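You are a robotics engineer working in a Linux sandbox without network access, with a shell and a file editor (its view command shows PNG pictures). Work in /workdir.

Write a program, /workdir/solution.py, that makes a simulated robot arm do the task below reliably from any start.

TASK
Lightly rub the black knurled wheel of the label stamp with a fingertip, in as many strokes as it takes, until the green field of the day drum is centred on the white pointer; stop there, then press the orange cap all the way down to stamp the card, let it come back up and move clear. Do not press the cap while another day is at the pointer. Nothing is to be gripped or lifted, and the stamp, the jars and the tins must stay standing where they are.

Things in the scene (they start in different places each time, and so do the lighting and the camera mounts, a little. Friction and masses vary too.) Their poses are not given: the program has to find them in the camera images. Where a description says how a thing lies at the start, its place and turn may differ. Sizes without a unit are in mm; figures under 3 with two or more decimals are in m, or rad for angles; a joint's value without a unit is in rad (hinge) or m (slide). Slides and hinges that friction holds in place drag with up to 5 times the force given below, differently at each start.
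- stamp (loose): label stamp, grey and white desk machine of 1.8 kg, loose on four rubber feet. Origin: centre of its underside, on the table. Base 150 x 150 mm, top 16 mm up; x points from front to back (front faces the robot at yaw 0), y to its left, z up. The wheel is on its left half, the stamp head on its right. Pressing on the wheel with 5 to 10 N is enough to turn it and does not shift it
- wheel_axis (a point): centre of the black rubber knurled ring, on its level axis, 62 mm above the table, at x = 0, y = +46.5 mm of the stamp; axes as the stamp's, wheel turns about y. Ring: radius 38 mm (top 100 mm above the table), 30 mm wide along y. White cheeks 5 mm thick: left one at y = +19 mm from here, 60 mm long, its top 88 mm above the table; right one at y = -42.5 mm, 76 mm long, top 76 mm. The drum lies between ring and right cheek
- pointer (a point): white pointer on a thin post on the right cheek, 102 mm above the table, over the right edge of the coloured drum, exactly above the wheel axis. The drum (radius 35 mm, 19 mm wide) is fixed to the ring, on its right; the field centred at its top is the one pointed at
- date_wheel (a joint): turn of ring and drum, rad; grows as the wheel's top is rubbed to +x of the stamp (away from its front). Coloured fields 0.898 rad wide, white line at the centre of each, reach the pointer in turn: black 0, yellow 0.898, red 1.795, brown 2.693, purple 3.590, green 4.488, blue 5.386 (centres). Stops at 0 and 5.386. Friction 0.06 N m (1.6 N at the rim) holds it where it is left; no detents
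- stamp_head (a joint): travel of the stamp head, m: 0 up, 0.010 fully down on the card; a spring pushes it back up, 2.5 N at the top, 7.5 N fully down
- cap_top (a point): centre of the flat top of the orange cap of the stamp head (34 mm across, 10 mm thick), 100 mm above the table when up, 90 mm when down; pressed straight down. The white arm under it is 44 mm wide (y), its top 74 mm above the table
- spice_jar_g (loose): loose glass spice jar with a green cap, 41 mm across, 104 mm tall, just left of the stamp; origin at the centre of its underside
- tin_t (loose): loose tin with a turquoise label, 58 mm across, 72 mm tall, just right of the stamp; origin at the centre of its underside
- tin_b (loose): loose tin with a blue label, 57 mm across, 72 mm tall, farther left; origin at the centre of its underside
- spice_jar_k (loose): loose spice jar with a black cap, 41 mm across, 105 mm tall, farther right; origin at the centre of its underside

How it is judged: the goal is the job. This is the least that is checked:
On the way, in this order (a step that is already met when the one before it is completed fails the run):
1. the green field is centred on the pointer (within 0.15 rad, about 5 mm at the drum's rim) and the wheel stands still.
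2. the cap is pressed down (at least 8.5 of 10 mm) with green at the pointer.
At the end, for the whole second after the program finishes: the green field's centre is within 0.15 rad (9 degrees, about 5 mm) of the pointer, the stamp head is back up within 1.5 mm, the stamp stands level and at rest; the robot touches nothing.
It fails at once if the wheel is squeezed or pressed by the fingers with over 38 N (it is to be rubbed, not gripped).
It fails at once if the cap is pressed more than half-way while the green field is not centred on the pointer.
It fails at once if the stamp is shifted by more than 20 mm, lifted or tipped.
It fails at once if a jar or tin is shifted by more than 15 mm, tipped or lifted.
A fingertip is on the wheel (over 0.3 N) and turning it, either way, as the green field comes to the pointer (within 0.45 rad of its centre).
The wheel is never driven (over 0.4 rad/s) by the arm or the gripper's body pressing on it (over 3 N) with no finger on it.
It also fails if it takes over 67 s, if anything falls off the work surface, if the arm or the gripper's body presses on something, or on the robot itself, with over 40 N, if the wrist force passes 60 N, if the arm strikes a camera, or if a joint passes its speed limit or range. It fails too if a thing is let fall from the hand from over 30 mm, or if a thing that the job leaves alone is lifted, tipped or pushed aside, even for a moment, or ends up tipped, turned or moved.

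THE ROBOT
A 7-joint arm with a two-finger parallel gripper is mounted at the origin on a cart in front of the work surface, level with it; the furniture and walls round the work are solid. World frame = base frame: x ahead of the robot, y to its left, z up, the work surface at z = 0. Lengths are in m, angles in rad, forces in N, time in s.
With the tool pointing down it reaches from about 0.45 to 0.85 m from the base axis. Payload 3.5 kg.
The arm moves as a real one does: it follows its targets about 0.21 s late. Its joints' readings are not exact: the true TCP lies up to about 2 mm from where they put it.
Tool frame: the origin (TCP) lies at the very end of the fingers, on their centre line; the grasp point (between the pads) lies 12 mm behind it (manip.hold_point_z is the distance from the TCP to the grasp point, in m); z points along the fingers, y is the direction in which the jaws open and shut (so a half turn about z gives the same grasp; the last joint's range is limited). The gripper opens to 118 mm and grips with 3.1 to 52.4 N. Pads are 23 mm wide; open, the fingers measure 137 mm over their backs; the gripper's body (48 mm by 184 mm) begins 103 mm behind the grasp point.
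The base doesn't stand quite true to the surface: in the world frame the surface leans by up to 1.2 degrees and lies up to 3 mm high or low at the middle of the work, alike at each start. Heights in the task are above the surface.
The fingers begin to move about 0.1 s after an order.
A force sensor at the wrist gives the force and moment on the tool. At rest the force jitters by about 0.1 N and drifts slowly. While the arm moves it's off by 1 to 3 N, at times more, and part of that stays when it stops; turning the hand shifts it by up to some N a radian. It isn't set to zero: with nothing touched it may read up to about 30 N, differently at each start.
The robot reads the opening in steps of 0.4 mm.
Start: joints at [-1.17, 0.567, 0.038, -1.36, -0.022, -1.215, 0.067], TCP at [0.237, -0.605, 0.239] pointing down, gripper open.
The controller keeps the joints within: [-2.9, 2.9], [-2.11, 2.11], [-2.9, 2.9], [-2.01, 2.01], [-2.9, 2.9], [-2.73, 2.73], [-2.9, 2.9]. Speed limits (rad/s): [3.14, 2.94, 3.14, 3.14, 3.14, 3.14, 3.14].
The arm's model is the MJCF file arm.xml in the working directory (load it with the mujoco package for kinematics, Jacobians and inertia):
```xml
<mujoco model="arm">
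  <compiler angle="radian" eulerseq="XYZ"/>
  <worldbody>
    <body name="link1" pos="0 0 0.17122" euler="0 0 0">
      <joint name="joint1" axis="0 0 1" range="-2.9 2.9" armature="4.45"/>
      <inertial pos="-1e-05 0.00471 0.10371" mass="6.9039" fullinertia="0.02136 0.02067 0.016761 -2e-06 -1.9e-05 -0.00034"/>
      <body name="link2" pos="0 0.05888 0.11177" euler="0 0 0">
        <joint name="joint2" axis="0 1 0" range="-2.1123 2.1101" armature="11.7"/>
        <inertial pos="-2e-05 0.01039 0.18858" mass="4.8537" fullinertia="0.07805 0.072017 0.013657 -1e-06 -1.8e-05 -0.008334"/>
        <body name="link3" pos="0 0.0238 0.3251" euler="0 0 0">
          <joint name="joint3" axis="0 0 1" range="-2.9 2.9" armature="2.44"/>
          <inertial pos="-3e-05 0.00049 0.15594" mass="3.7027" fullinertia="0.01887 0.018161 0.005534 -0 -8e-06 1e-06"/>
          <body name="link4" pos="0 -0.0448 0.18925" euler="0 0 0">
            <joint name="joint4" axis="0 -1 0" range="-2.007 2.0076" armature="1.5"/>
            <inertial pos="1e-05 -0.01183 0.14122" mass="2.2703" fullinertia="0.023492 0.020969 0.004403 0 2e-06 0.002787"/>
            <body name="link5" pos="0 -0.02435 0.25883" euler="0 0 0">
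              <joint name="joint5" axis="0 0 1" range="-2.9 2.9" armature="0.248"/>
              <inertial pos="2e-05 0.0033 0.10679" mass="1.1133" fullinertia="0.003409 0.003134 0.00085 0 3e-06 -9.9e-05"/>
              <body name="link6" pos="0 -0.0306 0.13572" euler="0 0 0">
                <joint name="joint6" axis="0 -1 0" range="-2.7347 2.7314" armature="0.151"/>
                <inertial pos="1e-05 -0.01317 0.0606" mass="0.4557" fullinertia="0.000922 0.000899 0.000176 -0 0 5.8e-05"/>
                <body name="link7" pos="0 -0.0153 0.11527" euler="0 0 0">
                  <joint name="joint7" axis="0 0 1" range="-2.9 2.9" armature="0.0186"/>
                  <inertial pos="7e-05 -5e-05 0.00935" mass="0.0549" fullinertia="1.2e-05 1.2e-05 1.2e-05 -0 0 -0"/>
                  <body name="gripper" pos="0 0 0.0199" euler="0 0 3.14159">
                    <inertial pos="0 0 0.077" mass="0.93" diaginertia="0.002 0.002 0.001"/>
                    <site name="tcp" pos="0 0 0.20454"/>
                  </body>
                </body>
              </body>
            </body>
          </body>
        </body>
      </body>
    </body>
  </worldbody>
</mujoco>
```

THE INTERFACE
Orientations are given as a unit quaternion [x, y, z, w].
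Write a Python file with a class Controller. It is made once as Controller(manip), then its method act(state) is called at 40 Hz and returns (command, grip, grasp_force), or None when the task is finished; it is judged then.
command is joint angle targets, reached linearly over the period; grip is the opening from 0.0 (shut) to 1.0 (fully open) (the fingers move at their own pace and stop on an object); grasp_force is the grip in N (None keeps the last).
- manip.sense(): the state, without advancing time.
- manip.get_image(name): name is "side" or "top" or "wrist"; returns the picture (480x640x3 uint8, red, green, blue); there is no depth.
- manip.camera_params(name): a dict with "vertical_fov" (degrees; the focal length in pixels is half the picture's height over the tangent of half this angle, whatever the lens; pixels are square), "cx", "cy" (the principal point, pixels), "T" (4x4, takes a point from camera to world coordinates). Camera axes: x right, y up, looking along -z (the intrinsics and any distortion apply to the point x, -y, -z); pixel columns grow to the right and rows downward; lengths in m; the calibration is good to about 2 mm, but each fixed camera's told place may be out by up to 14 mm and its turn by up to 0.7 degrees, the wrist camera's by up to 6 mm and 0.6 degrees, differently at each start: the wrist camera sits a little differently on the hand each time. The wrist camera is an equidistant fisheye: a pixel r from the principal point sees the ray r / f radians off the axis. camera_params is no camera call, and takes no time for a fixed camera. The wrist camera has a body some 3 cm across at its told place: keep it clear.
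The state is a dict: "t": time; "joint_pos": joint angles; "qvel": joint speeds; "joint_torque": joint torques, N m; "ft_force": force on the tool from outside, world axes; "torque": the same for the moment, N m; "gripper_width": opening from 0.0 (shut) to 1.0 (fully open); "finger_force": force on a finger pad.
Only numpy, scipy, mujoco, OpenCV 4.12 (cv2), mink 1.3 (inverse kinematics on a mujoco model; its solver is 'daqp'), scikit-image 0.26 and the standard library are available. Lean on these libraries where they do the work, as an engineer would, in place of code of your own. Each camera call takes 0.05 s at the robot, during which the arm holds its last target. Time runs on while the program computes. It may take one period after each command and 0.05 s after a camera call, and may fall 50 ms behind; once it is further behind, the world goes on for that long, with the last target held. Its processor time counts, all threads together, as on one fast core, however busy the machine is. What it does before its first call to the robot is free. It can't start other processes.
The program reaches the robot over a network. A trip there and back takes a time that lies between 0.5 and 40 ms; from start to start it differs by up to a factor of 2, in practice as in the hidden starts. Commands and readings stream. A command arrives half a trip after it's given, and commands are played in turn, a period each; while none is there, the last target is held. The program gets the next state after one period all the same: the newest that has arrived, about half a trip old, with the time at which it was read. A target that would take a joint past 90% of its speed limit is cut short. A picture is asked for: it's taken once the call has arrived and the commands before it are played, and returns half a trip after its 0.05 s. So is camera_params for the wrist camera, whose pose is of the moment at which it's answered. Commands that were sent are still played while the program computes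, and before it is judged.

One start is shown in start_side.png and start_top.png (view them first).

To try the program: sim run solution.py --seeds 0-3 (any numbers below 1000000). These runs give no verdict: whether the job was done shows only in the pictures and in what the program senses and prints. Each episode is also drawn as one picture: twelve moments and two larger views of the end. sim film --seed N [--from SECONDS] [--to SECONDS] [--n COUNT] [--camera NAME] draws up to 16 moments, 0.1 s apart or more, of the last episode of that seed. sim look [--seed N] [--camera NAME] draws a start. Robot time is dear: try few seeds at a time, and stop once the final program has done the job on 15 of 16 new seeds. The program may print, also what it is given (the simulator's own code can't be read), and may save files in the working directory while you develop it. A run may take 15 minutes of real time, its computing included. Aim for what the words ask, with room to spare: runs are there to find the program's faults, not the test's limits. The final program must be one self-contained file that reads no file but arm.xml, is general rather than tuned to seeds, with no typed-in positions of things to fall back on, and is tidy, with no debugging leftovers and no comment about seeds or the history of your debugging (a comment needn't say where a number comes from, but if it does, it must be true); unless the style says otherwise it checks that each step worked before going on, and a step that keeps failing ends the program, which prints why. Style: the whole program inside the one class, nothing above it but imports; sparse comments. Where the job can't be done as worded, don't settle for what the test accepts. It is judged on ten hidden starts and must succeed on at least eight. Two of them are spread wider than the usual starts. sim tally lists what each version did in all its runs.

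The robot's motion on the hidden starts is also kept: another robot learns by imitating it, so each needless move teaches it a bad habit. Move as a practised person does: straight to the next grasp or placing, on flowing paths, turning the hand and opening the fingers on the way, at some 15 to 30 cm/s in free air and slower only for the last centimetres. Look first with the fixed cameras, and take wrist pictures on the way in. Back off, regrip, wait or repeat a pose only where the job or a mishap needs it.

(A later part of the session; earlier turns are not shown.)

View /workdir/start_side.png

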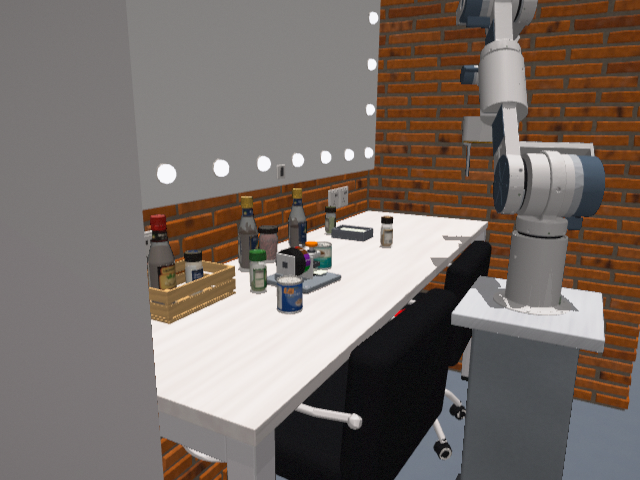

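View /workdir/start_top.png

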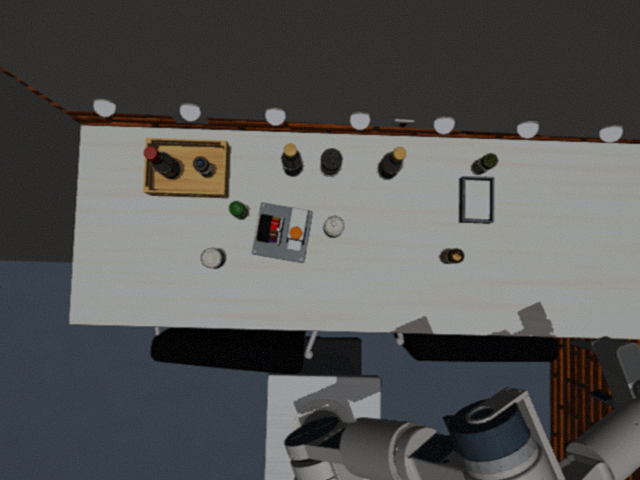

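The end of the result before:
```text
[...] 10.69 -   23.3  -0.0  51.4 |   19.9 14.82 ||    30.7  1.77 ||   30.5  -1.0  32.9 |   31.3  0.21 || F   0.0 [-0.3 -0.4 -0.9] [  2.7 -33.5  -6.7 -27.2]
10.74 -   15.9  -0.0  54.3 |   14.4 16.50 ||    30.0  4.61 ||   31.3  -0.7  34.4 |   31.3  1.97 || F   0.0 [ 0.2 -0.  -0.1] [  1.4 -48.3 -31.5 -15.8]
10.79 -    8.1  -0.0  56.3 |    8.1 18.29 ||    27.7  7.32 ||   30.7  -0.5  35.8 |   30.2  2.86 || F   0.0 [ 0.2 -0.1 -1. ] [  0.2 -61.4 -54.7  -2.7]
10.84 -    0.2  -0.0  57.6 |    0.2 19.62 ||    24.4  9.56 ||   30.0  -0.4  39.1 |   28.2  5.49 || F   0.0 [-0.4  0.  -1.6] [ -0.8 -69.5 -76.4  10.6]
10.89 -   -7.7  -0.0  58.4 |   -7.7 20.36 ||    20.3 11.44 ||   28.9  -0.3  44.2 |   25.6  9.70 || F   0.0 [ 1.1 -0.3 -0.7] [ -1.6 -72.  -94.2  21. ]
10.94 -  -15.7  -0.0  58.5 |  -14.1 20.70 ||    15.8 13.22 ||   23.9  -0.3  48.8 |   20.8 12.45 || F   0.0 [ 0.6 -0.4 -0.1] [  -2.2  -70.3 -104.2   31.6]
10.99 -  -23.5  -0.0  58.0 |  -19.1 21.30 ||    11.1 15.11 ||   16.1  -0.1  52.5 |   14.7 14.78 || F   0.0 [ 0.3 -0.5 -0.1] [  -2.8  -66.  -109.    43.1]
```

```bash
cd /workdir; cat solution.py dev/wrap.py > dev/ex2.py; sed -i 's/mink.SO3.from_rpy_radians(np.pi, \*self.attitude)/mink.SO3.from_rpy_radians(np.pi+getattr(self,"roll",0), *self.attitude)/' dev/ex2.py; cat >> dev/ex2.py <<'E'
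    def set_day(s,a):
        for roll,xs in((0,(-.017,-.0125,-.009,0,.009,.0125,.017)),(.15,(-.017,0,.009))):
            for x in xs:
                r0=getattr(s,'roll',0)
                yield from s.glide(s.on_wheel(1,x,.005),leave=[0,0,1],speed=.08)
                for k in range(16):
                    s.roll=r0+(roll-r0)*(k+1)/16; yield s.target
                g=.002+roll*.008; yield from s.glide(s.on_wheel(1,x,g),speed=.02); s.phase='p%.2f %.1f'%(roll,x*1e3)
                while 2*s.state['finger_force']<11 and g>-.006:
                    g-=.002*s.DT; yield s.on_wheel(1,x,g)
                s.phase=''
                yield from s.glide(s.on_wheel(1,x,.004),leave=[0,0,1],speed=.08)
        raise s.Failed('done')
E
sim run dev/ex2.py --seeds 3; python - <<'E'
import sys;sys.path[:0]=['dev','.'];from common import *
from solution import Controller as C
d=pickle.load(open(sorted(glob.glob('data/r*'))[-1],'rb'));c=C.__new__(C)
for ph in dict.fromkeys(l['phase'] for l in d['log']):
    if not ph: continue
    L=[l for l in d['log'] if l['phase']==ph];c.stamp=L[0]['stamp'];c.lean=L[0]['lean']
    W=np.array([c.wheel_coordinates(1,l['tcp']) for l in L])*1e3;F=np.array([2*l['finger_force'] for l in L])
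    print(ph,'along %.1f'%W[-1,0],'gap at F=.1,1,2,4,6,8,10:',np.round([W[np.argmax(F>f),1] for f in(.1,1,2,4,6,8,10)],2),np.round((L[-1]['ft_force']-L[0]['ft_force'])@c.stamp[:3,:3],1),F[-1].round(1),L[-1]['gripper_width'])
E
```

```text
seed 3: ran (40.79 s)
  peaks (forces smoothed over 0.04 s; joint_speed as a share of its limit): {'wrist_N': 12.6, 'joint_speed': 0.17}
  printed:
    t 0.00 look [590.1 -43.    0. ] [0.   0.   5.47] angle 1.02 score 0.87 share 0.98 cpu 0.009 
    t 2.82 look [ 5.90e+02 -3.41e+01  4.00e-01] [-1.04  0.44  5.72] angle 0.91 score 0.91 share 0.88 cpu 0.009 
    t 3.37 look [590.6 -33.5   0.9] [-0.43  0.36  5.79] angle 0.91 score 0.93 share 0.92 cpu 0.008 
    Stopped: done
    /workdir/data/r1799220783191.pkl lean 0.00 minq4 -1.846 pad share 0.99 maxF wheel 12.6 cap 0.0
seed 3 drawn, picture: /workdir/pics/film_10_3.png
1 run
p0.00 -17.0 along -16.5 gap at F=.1,1,2,4,6,8,10: [-0.1  -0.58 -1.11 -1.8  -2.06 -2.26 -2.44] [-0.8  0.  10.9] 10.9 0.003273405698778833
p0.00 -12.5 along -11.5 gap at F=.1,1,2,4,6,8,10: [-0.12 -0.12 -0.23 -0.39 -0.49 -0.62 -0.72] [-0.2  0.3 11. ] 10.9 0.003273405698778833
p0.00 -9.0 along -8.0 gap at F=.1,1,2,4,6,8,10: [ 0.07 -0.05 -0.2  -0.42 -0.57 -0.7  -0.84] [-0.  -0.1 10.8] 10.9 0.003273405698778833
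p0.00 0.0 along 0.5 gap at F=.1,1,2,4,6,8,10: [ 0.31  0.19  0.15  0.06 -0.04 -0.1  -0.17] [-1.2  0.3 10.8] 10.8 0.003273405698778833
p0.00 9.0 along 9.7 gap at F=.1,1,2,4,6,8,10: [ 0.39  0.32  0.29  0.19  0.09  0.02 -0.06] [-0.9  0.2 10.7] 10.9 0.003273405698778833
p0.00 12.5 along 13.3 gap at F=.1,1,2,4,6,8,10: [ 0.33  0.24  0.15  0.01 -0.11 -0.21 -0.3 ] [-0.1 -0.  10.8] 10.8 0.003273405698778833
p0.00 17.0 along 17.4 gap at F=.1,1,2,4,6,8,10: [ 0.29 -0.19 -0.67 -1.38 -1.69 -1.9  -2.09] [-0.3  0.  10.9] 10.9 0.003273405698778833
p0.15 -17.0 along -16.4 gap at F=.1,1,2,4,6,8,10: [-1.   -1.67 -1.91 -2.17 -2.39 -2.57 -2.72] [-3.2  0.2 10.5] 11.0 0.003273405698778833
p0.15 0.0 along 0.4 gap at F=.1,1,2,4,6,8,10: [ 1.28  0.91  0.55 -0.02 -0.59 -0.85 -1.  ] [ 0.6  0.4 10.8] 11.0 0.003273405698778833
p0.15 9.0 along 9.7 gap at F=.1,1,2,4,6,8,10: [ 1.47  0.91  0.5  -0.21 -0.79 -1.12 -1.31] [ 0.9  0.4 11.1] 11.0 0.003273405698778833
```

```bash
cd /workdir; python dev/tr.py data/r1799220722255.pkl 11.2 14.4
```

```text
11.22 s  -38.4   0.0  49.0 |  -30.4 18.17 ||   -17.2 19.00 ||  -17.3   0.9  58.8 |  -15.1 21.13 || F   0.0 [0. 0. 0.] [ -4.2 -18.7 -68.9  52.2]
11.34 s  -38.1   0.0  46.7 |  -31.0 16.00 ||   -25.0 18.62 ||  -30.1   1.4  56.0 |  -23.5 21.21 || F   0.0 [-0.1 -0.1 -0.5] [ -4.2   0.6 -31.   32.9]
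11.39 s  -37.2   0.0  44.1 |  -31.4 13.31 ||   -26.7 18.35 ||  -32.9   1.6  54.3 |  -25.6 20.54 || F   0.0 [ 0.  -0.1 -0.9] [ -4.2   7.4 -21.1  29.6]
11.44 s  -35.7   0.0  41.5 |  -31.4 10.32 ||   -27.9 18.05 ||  -34.8   1.7  52.5 |  -27.2 19.68 || F   0.0 [-0.   0.2 -0.9] [ -4.2  13.5 -12.4  27. ]
11.49 s  -33.9   0.0  39.2 |  -31.1  7.41 ||   -28.9 17.11 ||  -35.8   1.8  51.2 |  -28.1 18.84 || F   0.0 [-0.1 -0.1 -0.9] [-4.1 19.3 -4.4 23.9]
11.54 s  -32.0   0.0  37.4 |  -30.5  4.93 ||   -29.7 15.58 ||  -35.9   1.9  50.2 |  -28.5 18.07 || F   0.0 [ 0.  -0.  -0.7] [-3.9 24.5  2.4 20. ]
11.59 s  -30.3   0.0  36.1 |  -29.7  2.92 ||   -30.2 13.59 ||  -35.3   1.9  49.2 |  -28.4 16.89 || F   0.0 [ 0.1  0.2 -0.4] [-3.7 27.7  7.6 15.6]
11.64 s  -28.8   0.0  35.1 |  -28.8  1.35 ||   -30.4 11.35 ||  -34.5   1.6  47.3 |  -28.5 14.81 || F   0.0 [ 0.7 -0.2 -0.3] [-3.  27.7 11.2 11.3]
11.69 s  -27.6   0.0  34.4 |  -28.1  0.21 ||   -30.4  9.07 ||  -34.3   1.3  44.4 |  -29.3 12.11 || F   0.0 [ 0.6  0.2 -0.6] [-2.3 25.2 14.1  7.6]
11.74 s  -26.7   0.0  34.0 |  -27.4 -0.56 ||   -30.1  6.92 ||  -34.5   1.0  41.1 |  -30.7  9.31 || F   0.0 [ 0.6  0.3 -1.1] [-1.6 21.  16.3  4.8]
11.79 s  -26.3  -0.0  33.8 |  -27.1 -0.85 ||   -29.7  4.99 ||  -34.9   0.8  37.9 |  -32.4  6.81 || F   0.0 [ 0.1  0.1 -1. ] [-1.  16.  17.2  2.8]
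11.84 s  -26.1  -0.0  33.9 |  -26.9 -0.85 ||   -29.1  3.35 ||  -34.8   0.6  35.5 |  -33.4  4.70 || F   0.0 [-0.1  0.2 -1.5] [-0.6 11.1 16.6  1.4]
11.89 s  -25.9  -0.0  34.0 |  -26.6 -0.85 ||   -28.6  2.02 ||  -33.1   0.5  34.3 |  -32.7  2.76 || F   0.0 [ 0.7  0.  -1. ] [-0.3  7.4 13.8  0.1]
11.94 s  -25.6  -0.0  34.1 |  -26.4 -0.85 ||   -28.1  1.08 ||  -31.1   0.3  33.7 |  -31.4  1.28 || F   0.0 [ 0.7  0.3 -0.8] [-0.1  4.7 10.8 -1. ]
11.99 s  -25.4  -0.0  34.2 |  -26.1 -0.85 ||   -27.7  0.45 ||  -29.6   0.3  33.6 |  -30.2  0.37 || F   0.0 [ 0.6  0.1 -1. ] [-0.   3.1  8.6 -1.6]
12.04 s  -25.2  -0.0  34.3 |  -25.9 -0.93 ||   -27.3  0.02 ||  -28.5   0.2  33.6 |  -29.2 -0.13 || F   0.4 [-0.1  0.  -0.7] [ 0.1  2.5  7.2 -2. ]
12.09 s  -24.8  -0.0  34.1 |  -25.6 -1.21 ||   -27.0 -0.27 ||  -27.6   0.2  33.7 |  -28.4 -0.41 || F   0.4 [-0.2 -0.  -0.6] [ 0.1  2.6  6.4 -2.1]
12.14 s  -24.5  -0.0  34.0 |  -25.4 -1.38 ||   -26.7 -0.45 ||  -26.9   0.1  33.9 |  -27.6 -0.57 || F   0.6 [-0.3  0.  -0.4] [ 0.1  2.7  5.8 -2.3]
12.19 s  -24.3  -0.0  34.0 |  -25.1 -1.55 ||   -26.4 -0.64 ||  -26.2   0.1  34.1 |  -26.9 -0.70 || F   0.7 [-0.6 -0.1 -0.3] [ 0.2  2.9  5.4 -2.6]
12.24 s  -24.0  -0.0  33.9 |  -24.9 -1.73 ||   -26.2 -0.84 ||  -25.6   0.1  34.1 |  -26.4 -0.86 || F   0.9 [-0.9 -0.  -0.2] [ 0.2  3.1  5.  -2.8]
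12.29 s  -23.7  -0.0  33.8 |  -24.6 -1.89 ||   -25.9 -1.03 ||  -25.1   0.1  34.1 |  -25.9 -1.07 || F   1.2 [-1.3  0.1 -0.1] [ 0.2  3.   4.8 -3. ]
12.34 s  -23.4  -0.0  33.8 |  -24.4 -2.04 ||   -25.6 -1.22 ||  -24.7   0.1  34.0 |  -25.6 -1.31 || F   1.5 [-1.7 -0.1  0. ] [ 0.2  2.9  4.7 -3.3]
12.39 s  -23.2  -0.0  33.7 |  -24.1 -2.14 ||   -25.4 -1.40 ||  -24.4   0.1  33.9 |  -25.3 -1.55 || F   2.1 [-2.4  0.2  0.5] [ 0.3  2.7  4.6 -3.5]
12.44 s  -22.9  -0.0  33.8 |  -23.9 -2.19 ||   -25.1 -1.58 ||  -24.1   0.1  33.8 |  -25.0 -1.78 || F   3.1 [-3.6  0.   1. ] [ 0.3  2.4  4.6 -3.9]
12.49 s  -22.5  -0.0  33.8 |  -23.4 -2.29 ||   -24.9 -1.74 ||  -23.9   0.0  33.7 |  -24.9 -1.95 || F   3.6 [-3.8  0.1  1.4] [ 0.3  2.4  5.3 -4.2]
12.54 s  -21.7  -0.0  34.0 |  -22.6 -2.39 ||   -24.6 -1.87 ||  -23.9   0.0  33.6 |  -24.9 -2.01 || F   3.9 [-4.4  0.3  1.5] [ 0.3  2.8  6.7 -4.4]
12.59 s  -20.8  -0.0  34.2 |  -21.6 -2.46 ||   -24.3 -1.98 ||  -23.8   0.0  33.6 |  -24.9 -2.05 || F   4.2 [-5.   0.4  1.4] [ 0.4  3.4  8.8 -5.2]
12.64 s  -19.5  -0.0  34.4 |  -20.2 -2.53 ||   -24.0 -2.09 ||  -23.7   0.0  33.6 |  -24.8 -2.09 || F   4.5 [-5.4  0.2  1.7] [ 0.5  4.4 11.7 -6.5]
12.69 s  -18.0  -0.0  34.7 |  -18.5 -2.59 ||   -23.5 -2.20 ||  -23.6   0.0  33.6 |  -24.6 -2.15 || F   4.9 [-6.3  0.5  2. ] [ 0.6  5.6 15.2 -8.1]
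12.74 s  -16.2  -0.0  35.0 |  -16.6 -2.63 ||   -22.7 -2.31 ||  -23.3  -0.0  33.6 |  -24.3 -2.20 || F   5.4 [-6.9  0.4  2.2] [ 0.7  7.1 19.  -9.7]
12.79 s  -14.3  -0.0  35.2 |  -14.6 -2.65 ||   -21.8 -2.41 ||  -22.8  -0.1  33.7 |  -23.8 -2.24 || F   6.1 [-7.5  0.4  3. ] [  0.9   8.6  22.3 -10.7]
12.84 s  -12.5  -0.0  35.3 |  -12.6 -2.65 ||   -20.6 -2.51 ||  -22.2  -0.1  33.9 |  -23.1 -2.30 || F   6.9 [-8.7  0.6  3.6] [  1.   10.   24.8 -11. ]
12.89 s  -10.6  -0.0  35.4 |  -10.6 -2.57 ||   -19.1 -2.61 ||  -21.3  -0.2  34.1 |  -22.1 -2.37 || F   8.3 [-9.   0.6  4.7] [  1.2  11.1  26.8 -11. ]
12.94 s   -8.6  -0.0  35.6 |   -8.6 -2.43 ||   -17.4 -2.69 ||  -19.9  -0.2  34.4 |  -20.6 -2.45 || F  10.1 [-9.2  1.3  7. ] [  1.3  12.2  28.3 -11.2]
12.99 s   -6.6  -0.0  35.7 |   -6.6 -2.30 ||   -15.7 -2.76 ||  -18.2  -0.3  34.8 |  -18.7 -2.48 || F  11.7 [-9.5  1.9  8.9] [  1.5  13.1  29.2 -11.5]
13.04 s   -4.6  -0.0  36.0 |   -4.6 -2.04 ||   -13.8 -2.77 ||  -16.1  -0.3  35.2 |  -16.5 -2.41 || F  13.8 [-9.5  2.4 11.7] [  1.6  13.6  29.7 -12.2]
13.09 s   -2.6  -0.0  36.0 |   -2.6 -2.00 ||   -11.8 -2.70 ||  -13.9  -0.4  35.6 |  -14.0 -2.24 || F  13.6 [-9.   3.3 12.1] [  1.7  14.3  29.8 -12.7]
13.14 s   -0.6  -0.0  37.3 |   -0.6 -0.67 ||    -9.9 -2.54 ||  -11.6  -0.4  36.0 |  -11.6 -1.96 || F  23.0 [-11.5   4.9  21.1] [  1.9  13.2  30.7 -15.7]
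13.19 s   -0.7  -0.0  41.6 |   -0.7  3.57 ||    -8.0 -2.38 ||   -9.7  -0.5  36.7 |   -9.7 -1.35 || F  18.7 [-10.    4.6  17.6] [  1.9   5.4  27.5 -20. ]
13.24 s   -1.1  -0.0  47.0 |   -1.1  9.05 ||    -6.1 -2.25 ||   -7.4  -0.6  37.0 |   -7.4 -0.99 || F  19.1 [-9.8  4.4 18.1] [  1.9  -4.6  25.1 -28.5]
13.29 s   -1.9  -0.1  53.7 |   -1.9 15.74 ||    -4.3 -1.39 ||   -5.4  -0.7  37.4 |   -5.4 -0.62 || F  14.1 [-8.3  4.5 13.1] [  1.9 -16.5  22.8 -38.5]
13.34 s   -3.2  -0.1  61.6 |   -3.2 23.62 ||    -3.1  0.69 ||   -3.6  -1.0  38.1 |   -3.6  0.09 || F   0.3 [-1.2 -0.8 -0.5] [  2.  -29.7  21.1 -50.7]
13.39 s   -5.0  -0.0  70.4 |   -5.0 32.38 ||    -2.5  3.98 ||   -1.2  -1.0  39.6 |   -1.2  1.64 || F   0.0 [ 1.1  0.2 -0.8] [  1.9 -43.1  19.  -65.1]
13.44 s   -6.7  -0.0  78.2 |   -6.7 40.17 ||    -2.4  8.48 ||   -1.5  -1.0  41.5 |   -1.5  3.51 || F   0.0 [ 0.9  0.6 -1.6] [  1.8 -54.3  17.  -70.2]
13.49 s   -8.1  -0.0  84.7 |   -8.1 46.68 ||    -2.8 14.19 ||   -2.6  -1.2  45.3 |   -2.6  7.35 || F   0.0 [ 1.2  0.5 -2. ] [  1.8 -59.5  15.9 -70.3]
13.54 s   -9.2  -0.0  89.9 |   -9.2 51.91 ||    -3.7 20.83 ||   -3.6  -1.4  51.7 |   -3.6 13.65 || F   0.0 [-0.2 -0.3 -2.5] [  1.8 -58.2  14.9 -67. ]
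13.59 s  -10.0  -0.0  93.8 |  -10.0 55.84 ||    -4.8 27.73 ||   -4.4  -1.6  59.7 |   -4.4 21.69 || F   0.0 [ 0.3 -0.6 -2.3] [  1.8 -52.   13.5 -60.8]
13.64 s  -10.4  -0.0  96.4 |  -10.4 58.42 ||    -6.0 34.39 ||   -5.2  -1.9  68.2 |   -5.2 30.23 || F   0.0 [ 0.7 -0.4 -0.6] [  1.8 -42.7  11.7 -52.2]
13.69 s  -10.6  -0.0  97.3 |  -10.6 59.33 ||    -7.1 40.47 ||   -6.0  -2.0  76.2 |   -6.0 38.24 || F   0.0 [-0.1 -0.2 -0.3] [  1.8 -31.8   9.3 -41.2]
13.74 s  -10.6  -0.0  97.3 |  -10.6 59.33 ||    -8.1 45.73 ||   -6.9  -2.0  83.0 |   -6.9 45.02 || F   0.0 [ 0.2 -0.5  0.1] [  1.8 -21.4   6.6 -29.9]
13.79 s  -10.6  -0.0  97.3 |  -10.6 59.33 ||    -8.9 49.99 ||   -7.8  -1.7  88.3 |   -7.8 50.29 || F   0.0 [ 0.1 -0.4  0.5] [  1.8 -13.4   4.5 -20.5]
13.84 s  -10.6  -0.0  97.3 |  -10.6 59.33 ||    -9.4 53.03 ||   -8.6  -1.6  92.0 |   -8.6 54.02 || F   0.0 [ 0.2 -0.3 -0.4] [  1.8  -7.8   2.9 -13.5]
13.89 s  -10.6  -0.0  97.3 |  -10.6 59.33 ||    -9.8 55.08 ||   -9.2  -1.5  94.3 |   -9.2 56.31 || F   0.0 [ 0.2 -0.3 -0.4] [ 1.8 -4.4  1.8 -8.6]
13.94 s  -10.6  -0.0  97.3 |  -10.6 59.33 ||   -10.0 56.46 ||   -9.7  -1.4  95.5 |   -9.7 57.49 || F   0.0 [ 0.2  0.  -0.6] [ 1.8 -2.7  1.1 -5.4]
13.99 s  -10.6  -0.0  97.3 |  -10.6 59.33 ||   -10.2 57.40 ||  -10.2  -1.3  96.0 |  -10.2 58.00 || F   0.0 [ 0.3 -0.1 -0.6] [ 1.8 -1.9  0.8 -3.4]
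```

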